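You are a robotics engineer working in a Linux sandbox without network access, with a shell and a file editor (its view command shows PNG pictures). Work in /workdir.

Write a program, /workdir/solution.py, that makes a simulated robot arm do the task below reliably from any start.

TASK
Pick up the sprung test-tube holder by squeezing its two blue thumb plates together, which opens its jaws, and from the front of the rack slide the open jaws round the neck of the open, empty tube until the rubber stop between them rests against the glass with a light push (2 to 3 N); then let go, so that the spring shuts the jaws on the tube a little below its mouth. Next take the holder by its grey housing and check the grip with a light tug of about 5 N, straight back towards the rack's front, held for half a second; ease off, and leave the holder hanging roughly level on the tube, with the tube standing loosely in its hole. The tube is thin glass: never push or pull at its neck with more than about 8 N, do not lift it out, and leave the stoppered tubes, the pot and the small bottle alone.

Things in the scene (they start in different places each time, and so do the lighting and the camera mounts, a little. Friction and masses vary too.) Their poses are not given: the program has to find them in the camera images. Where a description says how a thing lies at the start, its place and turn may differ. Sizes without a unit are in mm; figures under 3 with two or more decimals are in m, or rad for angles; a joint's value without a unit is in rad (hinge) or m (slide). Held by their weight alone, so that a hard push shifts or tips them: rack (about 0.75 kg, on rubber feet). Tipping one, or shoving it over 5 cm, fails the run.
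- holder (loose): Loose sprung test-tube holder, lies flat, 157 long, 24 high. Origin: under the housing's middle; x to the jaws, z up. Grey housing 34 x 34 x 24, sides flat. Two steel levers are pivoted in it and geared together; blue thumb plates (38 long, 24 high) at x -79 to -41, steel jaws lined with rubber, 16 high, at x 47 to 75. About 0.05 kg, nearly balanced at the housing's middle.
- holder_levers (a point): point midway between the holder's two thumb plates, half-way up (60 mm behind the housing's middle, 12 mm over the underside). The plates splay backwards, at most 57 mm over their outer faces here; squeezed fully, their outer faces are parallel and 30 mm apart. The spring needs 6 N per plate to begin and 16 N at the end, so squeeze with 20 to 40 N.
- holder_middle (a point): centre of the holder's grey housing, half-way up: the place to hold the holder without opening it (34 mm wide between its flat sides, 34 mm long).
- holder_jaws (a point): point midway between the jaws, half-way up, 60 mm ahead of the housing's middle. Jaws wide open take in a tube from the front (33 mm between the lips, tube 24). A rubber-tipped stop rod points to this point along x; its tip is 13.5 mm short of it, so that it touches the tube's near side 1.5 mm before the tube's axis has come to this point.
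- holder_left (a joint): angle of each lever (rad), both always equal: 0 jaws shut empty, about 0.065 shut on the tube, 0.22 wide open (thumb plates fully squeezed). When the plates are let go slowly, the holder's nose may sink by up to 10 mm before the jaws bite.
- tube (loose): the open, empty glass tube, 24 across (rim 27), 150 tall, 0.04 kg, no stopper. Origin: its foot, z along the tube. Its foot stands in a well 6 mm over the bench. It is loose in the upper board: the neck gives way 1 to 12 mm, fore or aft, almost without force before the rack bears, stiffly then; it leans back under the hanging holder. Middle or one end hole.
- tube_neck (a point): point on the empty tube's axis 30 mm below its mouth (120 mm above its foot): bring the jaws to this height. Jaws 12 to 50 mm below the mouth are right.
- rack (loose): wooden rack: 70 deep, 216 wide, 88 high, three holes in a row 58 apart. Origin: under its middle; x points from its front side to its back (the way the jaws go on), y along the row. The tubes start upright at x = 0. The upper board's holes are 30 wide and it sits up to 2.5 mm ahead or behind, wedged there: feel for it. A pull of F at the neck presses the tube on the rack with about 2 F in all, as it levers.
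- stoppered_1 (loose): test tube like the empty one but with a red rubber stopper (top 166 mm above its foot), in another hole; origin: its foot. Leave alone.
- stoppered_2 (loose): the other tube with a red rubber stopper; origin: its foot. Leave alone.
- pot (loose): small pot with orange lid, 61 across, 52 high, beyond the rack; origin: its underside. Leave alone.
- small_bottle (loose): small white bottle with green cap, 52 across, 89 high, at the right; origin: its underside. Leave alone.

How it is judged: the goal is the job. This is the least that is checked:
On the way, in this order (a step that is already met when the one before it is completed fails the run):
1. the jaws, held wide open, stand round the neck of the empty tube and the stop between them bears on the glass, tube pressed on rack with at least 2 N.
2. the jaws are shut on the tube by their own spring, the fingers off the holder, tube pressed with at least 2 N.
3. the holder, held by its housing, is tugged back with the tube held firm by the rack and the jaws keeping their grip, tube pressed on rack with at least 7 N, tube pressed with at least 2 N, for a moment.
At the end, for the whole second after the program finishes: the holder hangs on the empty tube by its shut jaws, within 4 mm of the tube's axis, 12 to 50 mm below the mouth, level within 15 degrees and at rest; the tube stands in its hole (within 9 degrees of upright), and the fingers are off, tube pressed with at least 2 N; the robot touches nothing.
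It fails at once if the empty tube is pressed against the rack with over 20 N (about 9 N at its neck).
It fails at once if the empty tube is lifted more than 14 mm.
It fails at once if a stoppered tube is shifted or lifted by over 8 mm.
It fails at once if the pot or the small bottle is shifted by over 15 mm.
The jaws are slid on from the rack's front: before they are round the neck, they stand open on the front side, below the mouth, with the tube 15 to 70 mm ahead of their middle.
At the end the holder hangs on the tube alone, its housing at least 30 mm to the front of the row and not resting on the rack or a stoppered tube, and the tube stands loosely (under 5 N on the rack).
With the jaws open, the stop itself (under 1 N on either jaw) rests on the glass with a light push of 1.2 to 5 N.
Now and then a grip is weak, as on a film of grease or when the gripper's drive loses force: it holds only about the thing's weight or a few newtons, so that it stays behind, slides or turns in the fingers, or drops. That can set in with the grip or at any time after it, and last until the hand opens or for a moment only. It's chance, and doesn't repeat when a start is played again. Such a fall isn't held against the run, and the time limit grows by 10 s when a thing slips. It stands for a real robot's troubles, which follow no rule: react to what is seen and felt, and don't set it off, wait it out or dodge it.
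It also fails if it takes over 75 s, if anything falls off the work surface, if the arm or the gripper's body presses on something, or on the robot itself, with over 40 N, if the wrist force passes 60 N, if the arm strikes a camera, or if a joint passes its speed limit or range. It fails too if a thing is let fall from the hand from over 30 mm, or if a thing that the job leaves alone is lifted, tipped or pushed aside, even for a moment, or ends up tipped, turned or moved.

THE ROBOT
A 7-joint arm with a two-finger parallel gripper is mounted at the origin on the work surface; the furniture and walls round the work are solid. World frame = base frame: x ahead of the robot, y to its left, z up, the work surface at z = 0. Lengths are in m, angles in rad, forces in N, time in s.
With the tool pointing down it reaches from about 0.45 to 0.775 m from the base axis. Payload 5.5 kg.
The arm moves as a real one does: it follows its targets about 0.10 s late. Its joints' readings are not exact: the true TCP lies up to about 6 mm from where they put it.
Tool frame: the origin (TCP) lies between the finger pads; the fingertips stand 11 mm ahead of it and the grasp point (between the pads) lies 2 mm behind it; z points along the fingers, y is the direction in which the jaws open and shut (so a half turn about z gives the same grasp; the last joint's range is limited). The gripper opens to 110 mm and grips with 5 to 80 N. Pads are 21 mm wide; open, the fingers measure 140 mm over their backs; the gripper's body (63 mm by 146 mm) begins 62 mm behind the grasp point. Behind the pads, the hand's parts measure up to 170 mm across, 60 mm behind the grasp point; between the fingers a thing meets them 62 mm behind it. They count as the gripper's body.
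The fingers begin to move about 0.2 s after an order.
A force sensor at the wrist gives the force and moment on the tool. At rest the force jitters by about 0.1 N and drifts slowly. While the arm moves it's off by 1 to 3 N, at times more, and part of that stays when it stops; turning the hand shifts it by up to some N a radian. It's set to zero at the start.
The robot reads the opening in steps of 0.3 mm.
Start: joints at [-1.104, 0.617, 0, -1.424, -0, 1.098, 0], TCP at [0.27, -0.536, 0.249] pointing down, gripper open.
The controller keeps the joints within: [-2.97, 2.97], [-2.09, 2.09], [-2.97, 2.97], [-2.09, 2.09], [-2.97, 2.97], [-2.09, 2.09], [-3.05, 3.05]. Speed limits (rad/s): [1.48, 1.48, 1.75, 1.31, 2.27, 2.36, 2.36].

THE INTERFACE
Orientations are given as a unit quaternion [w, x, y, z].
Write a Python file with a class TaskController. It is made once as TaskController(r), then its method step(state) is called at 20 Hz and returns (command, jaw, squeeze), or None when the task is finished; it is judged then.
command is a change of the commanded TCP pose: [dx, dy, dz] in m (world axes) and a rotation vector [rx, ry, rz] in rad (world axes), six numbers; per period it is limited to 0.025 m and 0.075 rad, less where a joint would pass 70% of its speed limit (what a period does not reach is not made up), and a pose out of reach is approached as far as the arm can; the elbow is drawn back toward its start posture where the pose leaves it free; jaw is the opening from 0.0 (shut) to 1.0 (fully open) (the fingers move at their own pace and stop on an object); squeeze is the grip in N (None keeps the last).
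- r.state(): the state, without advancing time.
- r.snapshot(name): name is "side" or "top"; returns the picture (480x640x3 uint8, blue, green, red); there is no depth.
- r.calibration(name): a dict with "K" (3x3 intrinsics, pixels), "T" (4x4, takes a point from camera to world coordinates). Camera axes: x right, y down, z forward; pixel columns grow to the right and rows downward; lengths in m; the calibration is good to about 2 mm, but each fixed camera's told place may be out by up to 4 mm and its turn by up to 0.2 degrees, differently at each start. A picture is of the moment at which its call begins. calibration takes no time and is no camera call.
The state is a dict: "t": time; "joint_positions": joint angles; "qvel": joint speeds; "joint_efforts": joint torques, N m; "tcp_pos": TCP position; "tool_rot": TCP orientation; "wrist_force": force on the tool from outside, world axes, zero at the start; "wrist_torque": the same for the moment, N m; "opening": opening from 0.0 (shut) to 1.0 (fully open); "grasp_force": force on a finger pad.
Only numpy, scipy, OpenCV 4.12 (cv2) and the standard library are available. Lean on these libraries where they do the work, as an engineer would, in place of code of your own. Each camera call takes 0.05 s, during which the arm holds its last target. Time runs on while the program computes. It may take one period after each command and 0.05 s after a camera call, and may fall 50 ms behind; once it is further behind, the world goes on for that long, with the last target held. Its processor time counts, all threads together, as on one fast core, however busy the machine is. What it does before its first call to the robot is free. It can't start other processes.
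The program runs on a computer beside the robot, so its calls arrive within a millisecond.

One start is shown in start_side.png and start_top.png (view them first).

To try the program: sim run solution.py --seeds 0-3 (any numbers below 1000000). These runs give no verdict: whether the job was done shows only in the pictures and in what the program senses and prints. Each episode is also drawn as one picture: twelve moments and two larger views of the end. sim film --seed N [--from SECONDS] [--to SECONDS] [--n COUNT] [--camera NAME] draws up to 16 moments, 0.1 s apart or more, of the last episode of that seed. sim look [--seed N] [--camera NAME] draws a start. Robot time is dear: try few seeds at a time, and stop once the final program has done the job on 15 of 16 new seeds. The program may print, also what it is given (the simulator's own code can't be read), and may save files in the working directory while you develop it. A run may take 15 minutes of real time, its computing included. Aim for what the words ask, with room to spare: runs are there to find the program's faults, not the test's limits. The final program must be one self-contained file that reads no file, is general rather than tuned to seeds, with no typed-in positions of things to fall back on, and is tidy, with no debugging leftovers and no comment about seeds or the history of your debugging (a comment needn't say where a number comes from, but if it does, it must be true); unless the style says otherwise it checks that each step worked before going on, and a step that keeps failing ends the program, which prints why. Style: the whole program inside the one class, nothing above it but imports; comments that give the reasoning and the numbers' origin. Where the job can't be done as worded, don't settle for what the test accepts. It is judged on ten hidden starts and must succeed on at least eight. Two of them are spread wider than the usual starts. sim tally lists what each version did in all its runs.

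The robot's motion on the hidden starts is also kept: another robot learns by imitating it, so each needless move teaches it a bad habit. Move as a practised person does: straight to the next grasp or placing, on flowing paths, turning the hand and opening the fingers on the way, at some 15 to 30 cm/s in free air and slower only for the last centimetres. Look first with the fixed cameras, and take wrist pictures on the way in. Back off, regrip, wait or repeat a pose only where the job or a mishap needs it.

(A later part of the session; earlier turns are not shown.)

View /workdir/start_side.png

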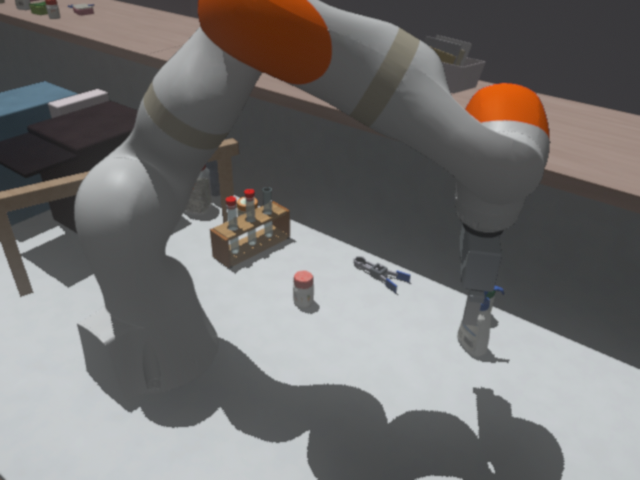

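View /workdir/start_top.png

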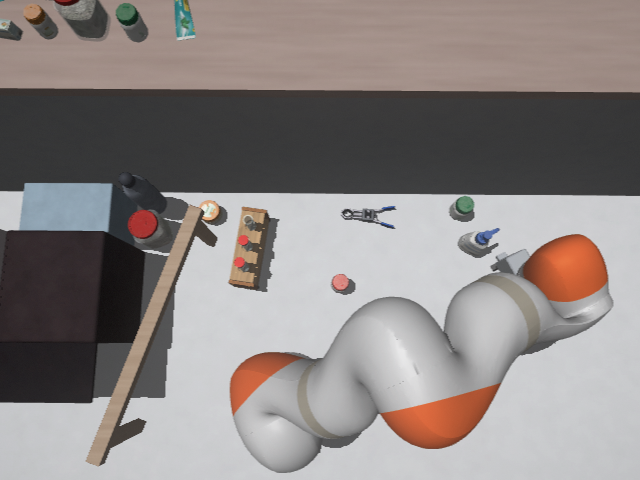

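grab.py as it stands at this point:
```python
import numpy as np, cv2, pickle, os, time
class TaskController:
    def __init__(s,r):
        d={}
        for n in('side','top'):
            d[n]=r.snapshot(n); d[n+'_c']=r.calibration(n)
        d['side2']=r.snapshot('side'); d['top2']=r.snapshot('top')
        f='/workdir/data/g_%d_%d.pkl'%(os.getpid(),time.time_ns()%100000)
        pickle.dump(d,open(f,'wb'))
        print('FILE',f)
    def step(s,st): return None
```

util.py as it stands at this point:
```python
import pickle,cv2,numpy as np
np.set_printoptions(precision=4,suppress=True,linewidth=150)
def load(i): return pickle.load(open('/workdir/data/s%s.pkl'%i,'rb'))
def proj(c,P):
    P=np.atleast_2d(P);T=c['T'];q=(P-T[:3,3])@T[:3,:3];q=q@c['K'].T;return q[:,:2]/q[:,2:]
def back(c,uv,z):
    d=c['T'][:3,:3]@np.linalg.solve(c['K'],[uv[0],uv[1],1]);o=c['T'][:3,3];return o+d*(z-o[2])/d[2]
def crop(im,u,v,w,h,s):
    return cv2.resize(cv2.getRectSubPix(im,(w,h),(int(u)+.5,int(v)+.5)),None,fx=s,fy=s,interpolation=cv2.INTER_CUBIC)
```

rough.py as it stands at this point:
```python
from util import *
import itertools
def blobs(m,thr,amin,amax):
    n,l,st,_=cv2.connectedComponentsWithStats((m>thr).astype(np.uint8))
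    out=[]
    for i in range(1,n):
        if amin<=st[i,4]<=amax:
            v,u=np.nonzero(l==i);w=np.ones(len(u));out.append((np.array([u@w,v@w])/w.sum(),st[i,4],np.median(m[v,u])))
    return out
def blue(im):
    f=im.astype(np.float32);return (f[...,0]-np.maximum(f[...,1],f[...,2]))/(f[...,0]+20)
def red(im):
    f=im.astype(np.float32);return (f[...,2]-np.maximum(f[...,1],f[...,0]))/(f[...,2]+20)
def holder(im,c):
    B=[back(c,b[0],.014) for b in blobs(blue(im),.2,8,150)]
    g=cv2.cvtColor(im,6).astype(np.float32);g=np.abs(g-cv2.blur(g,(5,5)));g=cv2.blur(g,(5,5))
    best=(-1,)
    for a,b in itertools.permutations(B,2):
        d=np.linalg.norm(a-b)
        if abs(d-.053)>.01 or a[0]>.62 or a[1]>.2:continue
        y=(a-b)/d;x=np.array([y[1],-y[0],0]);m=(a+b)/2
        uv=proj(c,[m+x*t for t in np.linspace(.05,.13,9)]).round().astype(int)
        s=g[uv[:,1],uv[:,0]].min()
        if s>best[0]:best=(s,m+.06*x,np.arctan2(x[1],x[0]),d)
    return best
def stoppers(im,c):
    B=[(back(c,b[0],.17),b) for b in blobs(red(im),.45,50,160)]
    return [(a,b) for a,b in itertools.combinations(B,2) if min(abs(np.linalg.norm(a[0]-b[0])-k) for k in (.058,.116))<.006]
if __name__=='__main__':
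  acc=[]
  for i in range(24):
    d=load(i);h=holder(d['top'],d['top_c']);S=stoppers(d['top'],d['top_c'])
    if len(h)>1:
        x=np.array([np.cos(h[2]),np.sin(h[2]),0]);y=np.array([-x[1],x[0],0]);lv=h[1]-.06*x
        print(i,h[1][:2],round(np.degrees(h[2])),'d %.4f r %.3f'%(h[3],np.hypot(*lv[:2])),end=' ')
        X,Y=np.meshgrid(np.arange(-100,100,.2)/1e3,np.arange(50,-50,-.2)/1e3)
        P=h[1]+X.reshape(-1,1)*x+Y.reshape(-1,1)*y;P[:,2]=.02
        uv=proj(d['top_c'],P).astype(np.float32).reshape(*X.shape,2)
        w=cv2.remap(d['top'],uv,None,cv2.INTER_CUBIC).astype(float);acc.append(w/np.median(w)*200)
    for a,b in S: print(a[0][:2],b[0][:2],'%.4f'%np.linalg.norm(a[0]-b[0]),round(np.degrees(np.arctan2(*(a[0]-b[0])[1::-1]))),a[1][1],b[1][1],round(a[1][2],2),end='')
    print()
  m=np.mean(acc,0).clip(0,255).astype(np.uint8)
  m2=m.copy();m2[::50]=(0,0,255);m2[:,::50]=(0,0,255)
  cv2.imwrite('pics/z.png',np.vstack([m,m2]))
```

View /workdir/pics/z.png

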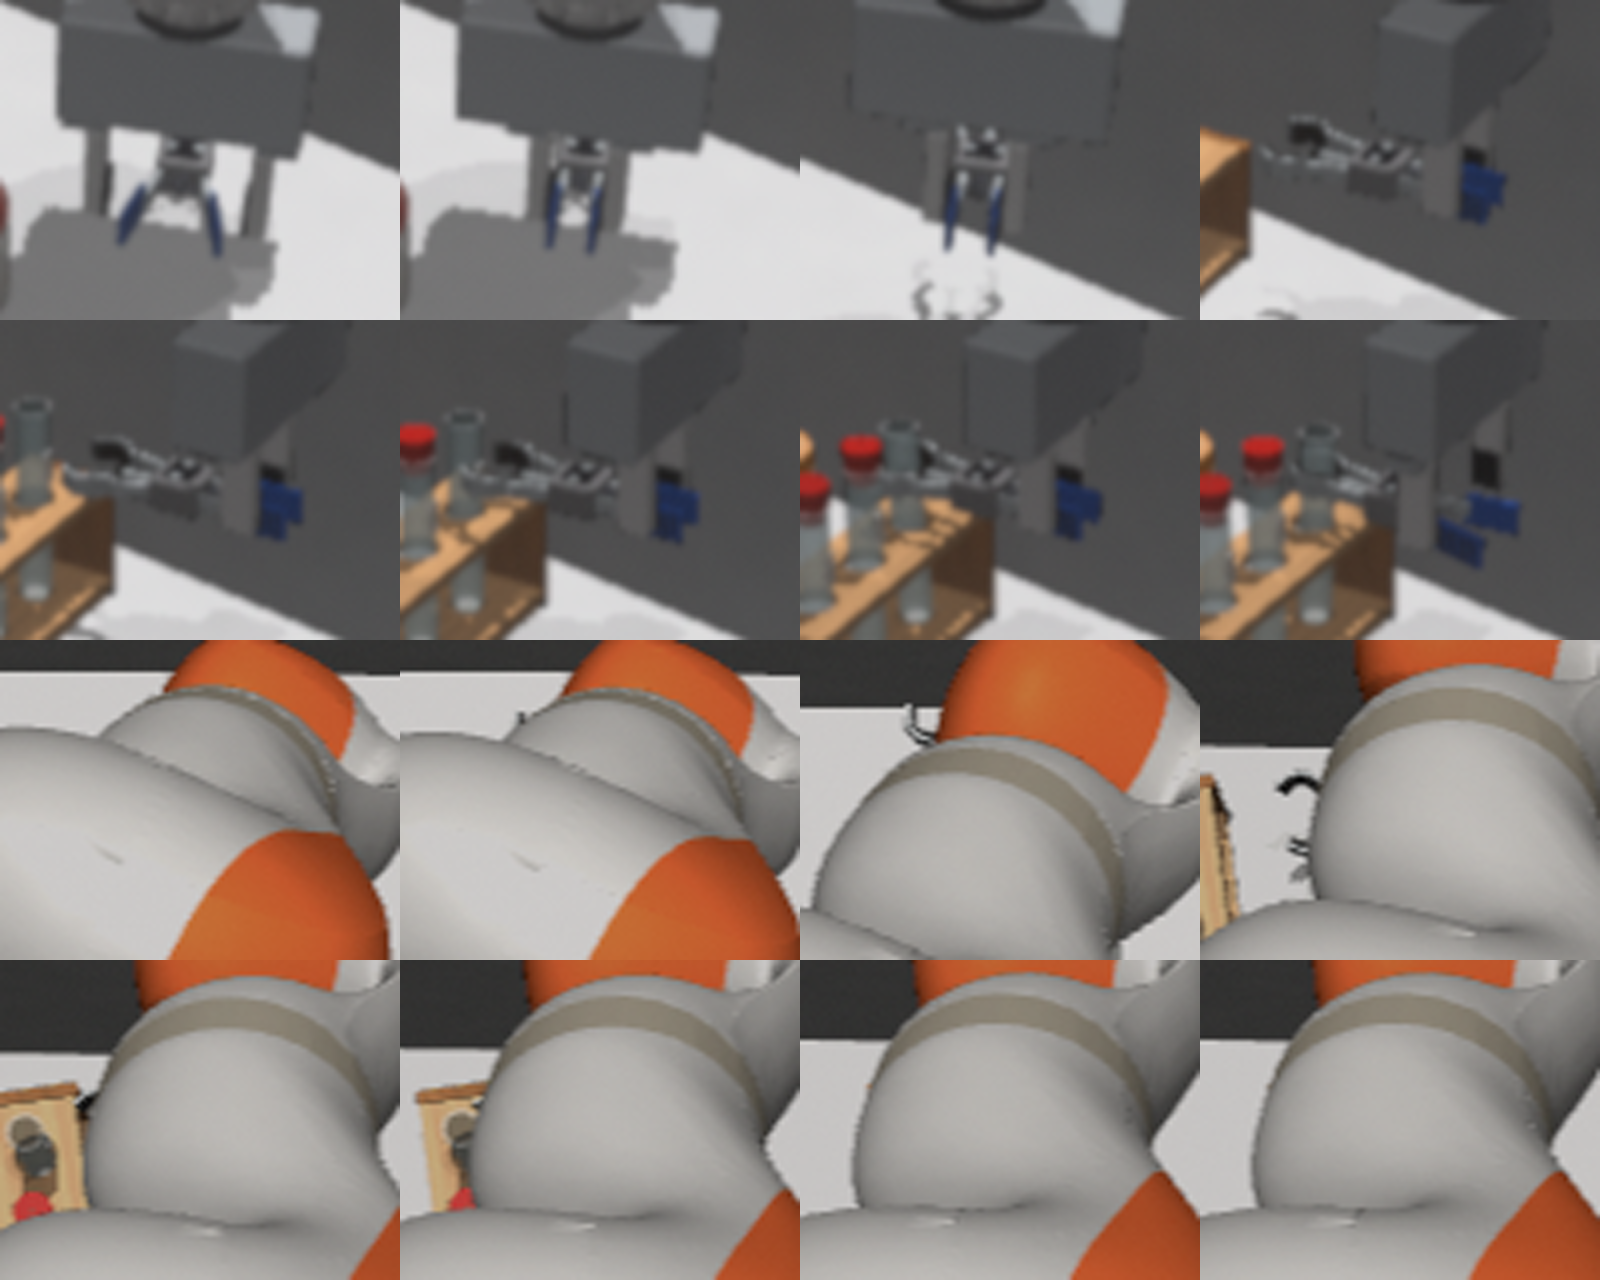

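```bash
cd /workdir; sim run grab.py --seeds 24-63 > grab.log; python3 - <<'E'
import re,os
t=open('/workdir/grab.log').read()
for s,f in re.findall(r'seed (\d+):.*?FILE (\S+)',t,re.S): os.rename(f,'/workdir/data/s%s.pkl'%s)
from rough import *
def green(im):
    f=im.astype(np.float32);return (f[...,1]-np.maximum(f[...,2],f[...,0]))/(f[...,1]+20)
for i in range(64):
    d=load(i);c=d['top_c'];h=holder(d['top'],c);S=stoppers(d['top'],c)
    if len(h)<2 or len(S)!=1: print(i,'FAIL',h,len(S));continue
    x=np.array([np.cos(h[2]),np.sin(h[2]),0]);y=np.array([-x[1],x[0],0]);lv=h[1]-.06*x
    G=[back(c,b[0],.085) for b in blobs(green(d['top']),.12,100,500)];G=[g for g in G if g[0]<.62]
    J=[back(c,b[0],.08) for b in blobs(red(d['top']),.2,170,400)];J=[g for g in J if g[0]<.4 and -.25<g[1]<-.05]
    N=[back(c,b[0],.16) for b in blobs(blue(d['top']),.2,60,400)];N=[g for g in N if g[0]<.55 and g[1]<-.42]
    loc=lambda g:(np.array([(g-lv)@x,(g-lv)@y])*1e3).round().astype(int)
    a,b=[k[0] for k in S[0]]
    if a[0]<b[0]:a,b=b,a
    dd=np.linalg.norm(a-b);u=(a-b)/dd;tube=(a+b)/2 if dd>.09 else a+u*.058;mid=b+u*.058;fx=np.array([-u[1],u[0],0])
    print(i,'lv',lv[:2].round(3),'r %.3f'%np.hypot(*lv[:2]),round(np.degrees(h[2])),'G',[g[:2].round(3) for g in G][:1],*[loc(g) for g in G],'J',*[g[:2].round(3) for g in J],*[loc(g) for g in J],'N',*[loc(g) for g in N],'rack',mid[:2].round(3),round(np.degrees(np.arctan2(u[1],u[0]))),'d %.3f s %.3f'%(tube@u,tube@fx),'lv front %.3f'%((tube-lv)@fx))
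ims=[load(i)['top'][150:350,150:550] for i in range(24,64)]
cv2.imwrite('pics/z.png',np.vstack([np.hstack(ims[i*5:i*5+5]) for i in range(8)]))
E
```

View /workdir/pics/z.png

```text
0 lv [ 0.466 -0.103] r 0.477 -122 G [array([ 0.507, -0.407])] [235 198] J [ 0.311 -0.139] [ 114 -111] N [369 184] rack [0.427 0.05 ] -14 d 0.459 s 0.154 lv front 0.138
1 lv [ 0.524 -0.179] r 0.554 -123 G [array([ 0.535, -0.415])] [193 137] J [ 0.306 -0.135] [  81 -208] N [333  90] rack [0.455 0.121] 14 d 0.470 s 0.003 lv front 0.307
2 lv [ 0.516 -0.205] r 0.556 -134 G [array([ 0.517, -0.407])] [145 141] J [ 0.312 -0.138] [  94 -193] N [283 149] rack [0.439 0.131] -12 d 0.460 s 0.220 lv front 0.313
3 lv [ 0.388 -0.264] r 0.469 45 G [array([ 0.491, -0.404])] [ -25 -173] J [ 0.309 -0.143] [ 29 142] N [-152 -205] rack [0.421 0.02 ] 3 d 0.480 s -0.000 lv front 0.282
4 lv [ 0.477 -0.229] r 0.529 -92 G [array([ 0.48 , -0.441])] [212  10] J [ 0.304 -0.138] [ -85 -175] N [284 -52] rack [0.435 0.015] -13 d 0.419 s 0.114 lv front 0.228
5 lv [ 0.406 -0.372] r 0.551 7 G [array([ 0.529, -0.462])] [ 112 -104] J [ 0.308 -0.138] [-68 244] N [  -2 -141] rack [0.398 0.154] -7 d 0.435 s 0.200 lv front 0.521
6 lv [ 0.499 -0.186] r 0.533 -121 G [array([ 0.492, -0.408])] [195 106] J N [323 105] rack [0.402 0.135] -3 d 0.454 s 0.155 lv front 0.316
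7 lv [ 0.42  -0.135] r 0.441 85 G [array([ 0.527, -0.421])] [-276 -132] J [ 0.311 -0.139] [-14 109] N [-375  -38] rack [0.412 0.121] -8 d 0.390 s 0.179 lv front 0.252
8 lv [ 0.378 -0.332] r 0.503 11 G [array([ 0.513, -0.441])] [ 111 -133] J [ 0.308 -0.14 ] [-31 202] N [   6 -187] rack [0.439 0.064] 9 d 0.500 s -0.009 lv front 0.381
9 lv [ 0.443 -0.197] r 0.485 26 G [array([ 0.531, -0.441])] [ -27 -258] J [ 0.314 -0.138] [-90 109] N [-151 -276] rack [0.43  0.076] 9 d 0.495 s 0.011 lv front 0.272
10 lv [ 0.356 -0.236] r 0.427 -34 G [array([ 0.506, -0.425])] [230 -73] J [ 0.309 -0.137] [-94  56] N [ 209 -191] rack [0.426 0.031] -11 d 0.413 s 0.112 lv front 0.276
11 lv [ 0.503 -0.348] r 0.612 125 G [array([ 0.529, -0.418])] [-72  19] J [ 0.303 -0.14 ] [285  45] N [-85 166] rack [0.44  0.143] -15 d 0.390 s 0.249 lv front 0.459
12 lv [ 0.437 -0.347] r 0.558 -159 G [array([ 0.505, -0.456])] [-24 126] J [ 0.308 -0.137] [  44 -243] N [ 74 147] rack [0.459 0.129] -10 d 0.430 s 0.207 lv front 0.473
13 lv [ 0.481 -0.286] r 0.559 -98 G [array([ 0.514, -0.469])] [176  60] J [ 0.311 -0.139] [-121 -189] N [235 -22] rack [0.459 0.013] -7 d 0.454 s 0.072 lv front 0.294
14 lv [ 0.515 -0.222] r 0.561 -179 G [array([ 0.519, -0.426])] [  1 204] J [ 0.306 -0.135] [206 -92] N [100 285] rack [0.451 0.068] 12 d 0.456 s -0.026 lv front 0.297
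15 lv [ 0.373 -0.198] r 0.422 -12 G [array([ 0.507, -0.402])] [ 175 -170] J N [ 116 -297] rack [0.42  0.093] -14 d 0.385 s 0.192 lv front 0.294
16 lv [ 0.462 -0.24 ] r 0.521 -79 G [array([ 0.516, -0.436])] [202  16] J [ 0.307 -0.143] [-125 -134] N [264 -92] rack [0.46  0.112] -4 d 0.450 s 0.148 lv front 0.351
17 lv [ 0.47  -0.363] r 0.594 131 G [array([ 0.521, -0.444])] [-95  13] J [ 0.305 -0.138] [278 -22] N [-86 134] rack [0.454 0.057] -4 d 0.448 s 0.089 lv front 0.418
18 lv [ 0.467 -0.257] r 0.533 167 G [array([ 0.497, -0.433])] [-70 164] J [ 0.31  -0.135] [181 -82] N [-14 253] rack [0.415 0.094] -13 d 0.383 s 0.183 lv front 0.330
19 lv [ 0.508 -0.262] r 0.571 179 G [array([ 0.536, -0.433])] [-33 170] J [ 0.311 -0.134] [ 200 -123] N [ 77 247] rack [0.454 0.129] -14 d 0.411 s 0.232 lv front 0.368
20 lv [ 0.547 -0.25 ] r 0.601 179 G [array([ 0.521, -0.463])] [ 22 213] J [ 0.307 -0.144] [ 241 -102] N [117 276] rack [ 0.449 -0.052] 1 d 0.506 s -0.060 lv front 0.200
21 lv [ 0.486 -0.277] r 0.559 58 G [array([ 0.543, -0.477])] [-138 -156] J [ 0.312 -0.135] [ 26 222] N [-229  -75] rack [0.441 0.154] -13 d 0.455 s 0.247 lv front 0.411
22 lv [ 0.391 -0.249] r 0.463 -51 G [array([ 0.516, -0.437])] [225 -23] J [ 0.308 -0.141] [-136    5] N [ 226 -146] rack [ 0.444 -0.045] 5 d 0.438 s -0.083 lv front 0.199
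23 lv [ 0.435 -0.127] r 0.453 -31 G [array([ 0.502, -0.433])] [ 217 -227] J [ 0.31  -0.141] [-100  -78] N [ 191 -338] rack [0.424 0.013] -12 d 0.411 s 0.102 lv front 0.134
24 lv [ 0.341 -0.288] r 0.446 -49 G [array([ 0.513, -0.45 ])] [236  24] J N [217 -84] rack [0.433 0.037] 0 d 0.491 s 0.035 lv front 0.324
25 lv [ 0.489 -0.311] r 0.579 -79 G [array([ 0.517, -0.6  ])] [289 -28] J [ 0.305 -0.14 ] [-203 -147] N [ 188 -104] rack [ 0.423 -0.042] -4 d 0.483 s -0.013 lv front 0.264
26 lv [ 0.388 -0.234] r 0.454 -53 G [array([ 0.487, -0.449])] [231 -51] J [ 0.305 -0.137] [-128   -8] N [ 239 -143] rack [0.438 0.118] 7 d 0.448 s 0.067 lv front 0.345
27 lv [ 0.363 -0.273] r 0.454 33 G [array([ 0.47 , -0.425])] [   7 -186] J [ 0.311 -0.141] [ 28 139] N [ -79 -238] rack [0.437 0.072] -5 d 0.429 s 0.110 lv front 0.350
28 lv [ 0.528 -0.318] r 0.616 -112 G [array([ 0.523, -0.557])] [224  86] J [ 0.308 -0.134] [ -87 -272] N [216 -24] rack [0.442 0.065] -14 d 0.412 s 0.173 lv front 0.349
29 lv [ 0.504 -0.009] r 0.504 -84 G [array([ 0.509, -0.446])] [436 -39] J [ 0.306 -0.137] [ 108 -210] N [ 490 -134] rack [0.44  0.102] -7 d 0.424 s 0.155 lv front 0.102
30 lv [ 0.405 -0.196] r 0.450 -50 G [array([ 0.509, -0.44 ])] [253 -77] J [ 0.304 -0.142] [-106  -42] N [ 253 -195] rack [0.425 0.035] 3 d 0.484 s 0.010 lv front 0.230
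31 lv [ 0.535 -0.189] r 0.567 134 G [array([ 0.54 , -0.463])] [-202  185] J [ 0.313 -0.137] [191 124] N [-158  301] rack [0.45 0.04] -1 d 0.450 s 0.045 lv front 0.229
32 lv [ 0.541 -0.303] r 0.620 -90 G [array([ 0.401, -0.373])] [  70 -140] J [ 0.31  -0.131] [-172 -232] N [ 204 -117] rack [0.447 0.048] -6 d 0.499 s 0.091 lv front 0.340
33 lv [ 0.517 -0.2  ] r 0.555 169 G [array([ 0.519, -0.418])] [-42 213] J [ 0.309 -0.139] [216 -21] N [ 34 326] rack [0.453 0.144] -8 d 0.430 s 0.203 lv front 0.333
34 lv [ 0.408 -0.267] r 0.487 89 G [array([ 0.5  , -0.409])] [-140  -96] J [ 0.306 -0.144] [120 104] N [-257  -22] rack [0.417 0.059] 5 d 0.479 s 0.025 lv front 0.324
35 lv [ 0.466 -0.411] r 0.621 128 G [array([ 0.525, -0.455])] [-71 -20] J [ 0.307 -0.139] [313 -43] N [-54  97] rack [0.448 0.141] 14 d 0.527 s 0.027 lv front 0.540
36 lv [ 0.331 -0.269] r 0.426 -7 G [array([ 0.472, -0.431])] [ 159 -145] J [ 0.304 -0.142] [-41 123] N [ 118 -236] rack [0.456 0.132] -3 d 0.449 s 0.154 lv front 0.407
37 lv [ 0.281 -0.326] r 0.430 25 G [array([ 0.524, -0.468])] [ 161 -231] J [ 0.312 -0.138] [107 158] N [  54 -229] rack [0.46  0.091] 7 d 0.526 s 0.037 lv front 0.394
38 lv [ 0.546 -0.142] r 0.564 -89 G [array([ 0.52 , -0.422])] [279 -32] J [ 0.311 -0.137] [ -10 -235] N [ 367 -129] rack [0.458 0.059] 4 d 0.461 s 0.023 lv front 0.207
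39 lv [ 0.39  -0.214] r 0.445 -116 G [array([ 0.507, -0.484])] [191 225] J [ 0.31  -0.142] [ -29 -104] N [256 164] rack [0.447 0.125] -6 d 0.491 s 0.168 lv front 0.343
40 lv [ 0.385 -0.336] r 0.511 -10 G [array([ 0.516, -0.459])] [151 -97] J [ 0.303 -0.145] [-114  174] N [  64 -173] rack [0.449 0.051] -14 d 0.482 s 0.157 lv front 0.392
41 lv [ 0.5   -0.179] r 0.531 -124 G [array([ 0.535, -0.404])] [166 157] J [ 0.306 -0.139] [  77 -183] N [322 127] rack [0.419 0.052] 11 d 0.421 s -0.026 lv front 0.241
42 lv [ 0.405 -0.204] r 0.454 -30 G [array([ 0.524, -0.434])] [ 218 -138] J [ 0.309 -0.142] [-114    5] N [ 176 -262] rack [ 0.446 -0.018] 6 d 0.500 s -0.067 lv front 0.181
43 lv [ 0.431 -0.258] r 0.502 45 G [array([ 0.498, -0.427])] [ -71 -167] J [ 0.308 -0.137] [ -2 172] N [-183 -175] rack [ 0.438 -0.013] 11 d 0.485 s -0.096 lv front 0.240
44 lv [ 0.425 -0.316] r 0.529 3 G [array([ 0.523, -0.47 ])] [  91 -159] J [ 0.313 -0.139] [-104  181] N [  -7 -197] rack [ 0.434 -0.011] 15 d 0.474 s -0.125 lv front 0.291
45 lv [ 0.427 -0.335] r 0.543 -124 G [array([ 0.503, -0.466])] [ 68 135] J [ 0.313 -0.142] [ -97 -202] N [152 100] rack [0.427 0.106] 10 d 0.439 s 0.030 lv front 0.435
46 lv [ 0.445 -0.163] r 0.474 -48 G [array([ 0.517, -0.409])] [ 231 -113] J [ 0.311 -0.141] [-106  -85] N [ 258 -252] rack [0.446 0.048] 5 d 0.506 s 0.012 lv front 0.210
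47 lv [ 0.433 -0.38 ] r 0.576 170 G [array([ 0.528, -0.462])] [-108   64] J [ 0.311 -0.137] [ 163 -218] N [-17 131] rack [ 0.445 -0.004] -12 d 0.436 s 0.090 lv front 0.370
48 lv [ 0.466 -0.124] r 0.482 -102 G [array([ 0.521, -0.462])] [320 123] J [ 0.31  -0.142] [  50 -149] N [392  39] rack [0.443 0.097] 7 d 0.510 s 0.046 lv front 0.222
49 lv [ 0.422 -0.278] r 0.505 94 G [array([ 0.524, -0.401])] [-131  -93] J [ 0.31 -0.14] [146 102] N [-242   12] rack [0.436 0.114] 4 d 0.443 s 0.084 lv front 0.390
50 lv [ 0.447 -0.125] r 0.464 -73 G [array([ 0.534, -0.454])] [341 -10] J [ 0.303 -0.142] [ -24 -143] N [ 366 -140] rack [0.419 0.09 ] 15 d 0.428 s -0.023 lv front 0.215
51 lv [ 0.453 -0.232] r 0.509 -48 G [array([ 0.485, -0.419])] [ 160 -102] J [ 0.307 -0.138] [-168  -45] N [ 185 -212] rack [0.416 0.154] -9 d 0.389 s 0.214 lv front 0.376
52 lv [ 0.545 -0.334] r 0.639 174 G [array([ 0.532, -0.463])] [ -1 130] J [ 0.309 -0.143] [ 255 -165] N [103 194] rack [0.453 0.056] -15 d 0.422 s 0.174 lv front 0.351
53 lv [ 0.532 -0.093] r 0.540 -84 G [array([ 0.535, -0.446])] [352 -30] J [ 0.308 -0.142] [  28 -227] N [ 410 -149] rack [ 0.436 -0.014] 14 d 0.478 s -0.121 lv front 0.099
54 lv [ 0.321 -0.375] r 0.493 69 G [array([ 0.536, -0.41 ])] [  43 -214] J [ 0.313 -0.143] [214  89] N [ -97 -154] rack [0.433 0.012] 3 d 0.433 s -0.008 lv front 0.381
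55 lv [ 0.489 -0.226] r 0.539 131 G [array([ 0.5  , -0.433])] [-163  128] J [ 0.303 -0.139] [188  83] N [-169  243] rack [0.42  0.067] -8 d 0.464 s 0.126 lv front 0.279
56 lv [ 0.527 -0.305] r 0.609 96 G [array([ 0.526, -0.445])] [-139   15] J [ 0.31  -0.143] [184 199] N [-201  124] rack [0.451 0.039] 7 d 0.510 s -0.017 lv front 0.351
57 lv [ 0.531 -0.333] r 0.627 157 G [array([ 0.53 , -0.427])] [-36  87] J [ 0.311 -0.139] [278 -92] N [ 28 207] rack [0.413 0.09 ] -5 d 0.461 s 0.129 lv front 0.410
58 lv [ 0.481 -0.388] r 0.618 68 G [array([ 0.522, -0.484])] [-74 -75] J [ 0.31  -0.141] [163 252] N [-143    1] rack [0.439 0.091] -9 d 0.477 s 0.160 lv front 0.466
59 lv [ 0.488 -0.192] r 0.524 128 G [array([ 0.507, -0.427])] [-197  129] J [ 0.305 -0.144] [151 114] N [-215  254] rack [0.432 0.02 ] -4 d 0.429 s 0.049 lv front 0.209
60 lv [ 0.444 -0.385] r 0.588 143 G [array([ 0.511, -0.466])] [-102   25] J [ 0.312 -0.141] [ 252 -116] N [-63 113] rack [0.453 0.118] 16 d 0.468 s -0.010 lv front 0.482
61 lv [ 0.339 -0.275] r 0.437 2 G [array([ 0.529, -0.47 ])] [ 183 -202] J [ 0.309 -0.14 ] [-25 136] N [  74 -241] rack [0.449 0.123] 7 d 0.459 s 0.071 lv front 0.383
62 lv [ 0.466 -0.279] r 0.543 -44 G [array([ 0.505, -0.433])] [135 -85] J [ 0.305 -0.14 ] [-213  -10] N [ 127 -201] rack [0.438 0.047] -7 d 0.430 s 0.097 lv front 0.321
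63 lv [ 0.518 -0.265] r 0.582 95 G [array([ 0.501, -0.437])] [-170   31] J [ 0.304 -0.145] [138 203] N [-250  118] rack [0.417 0.033] 1 d 0.475 s 0.029 lv front 0.299
```

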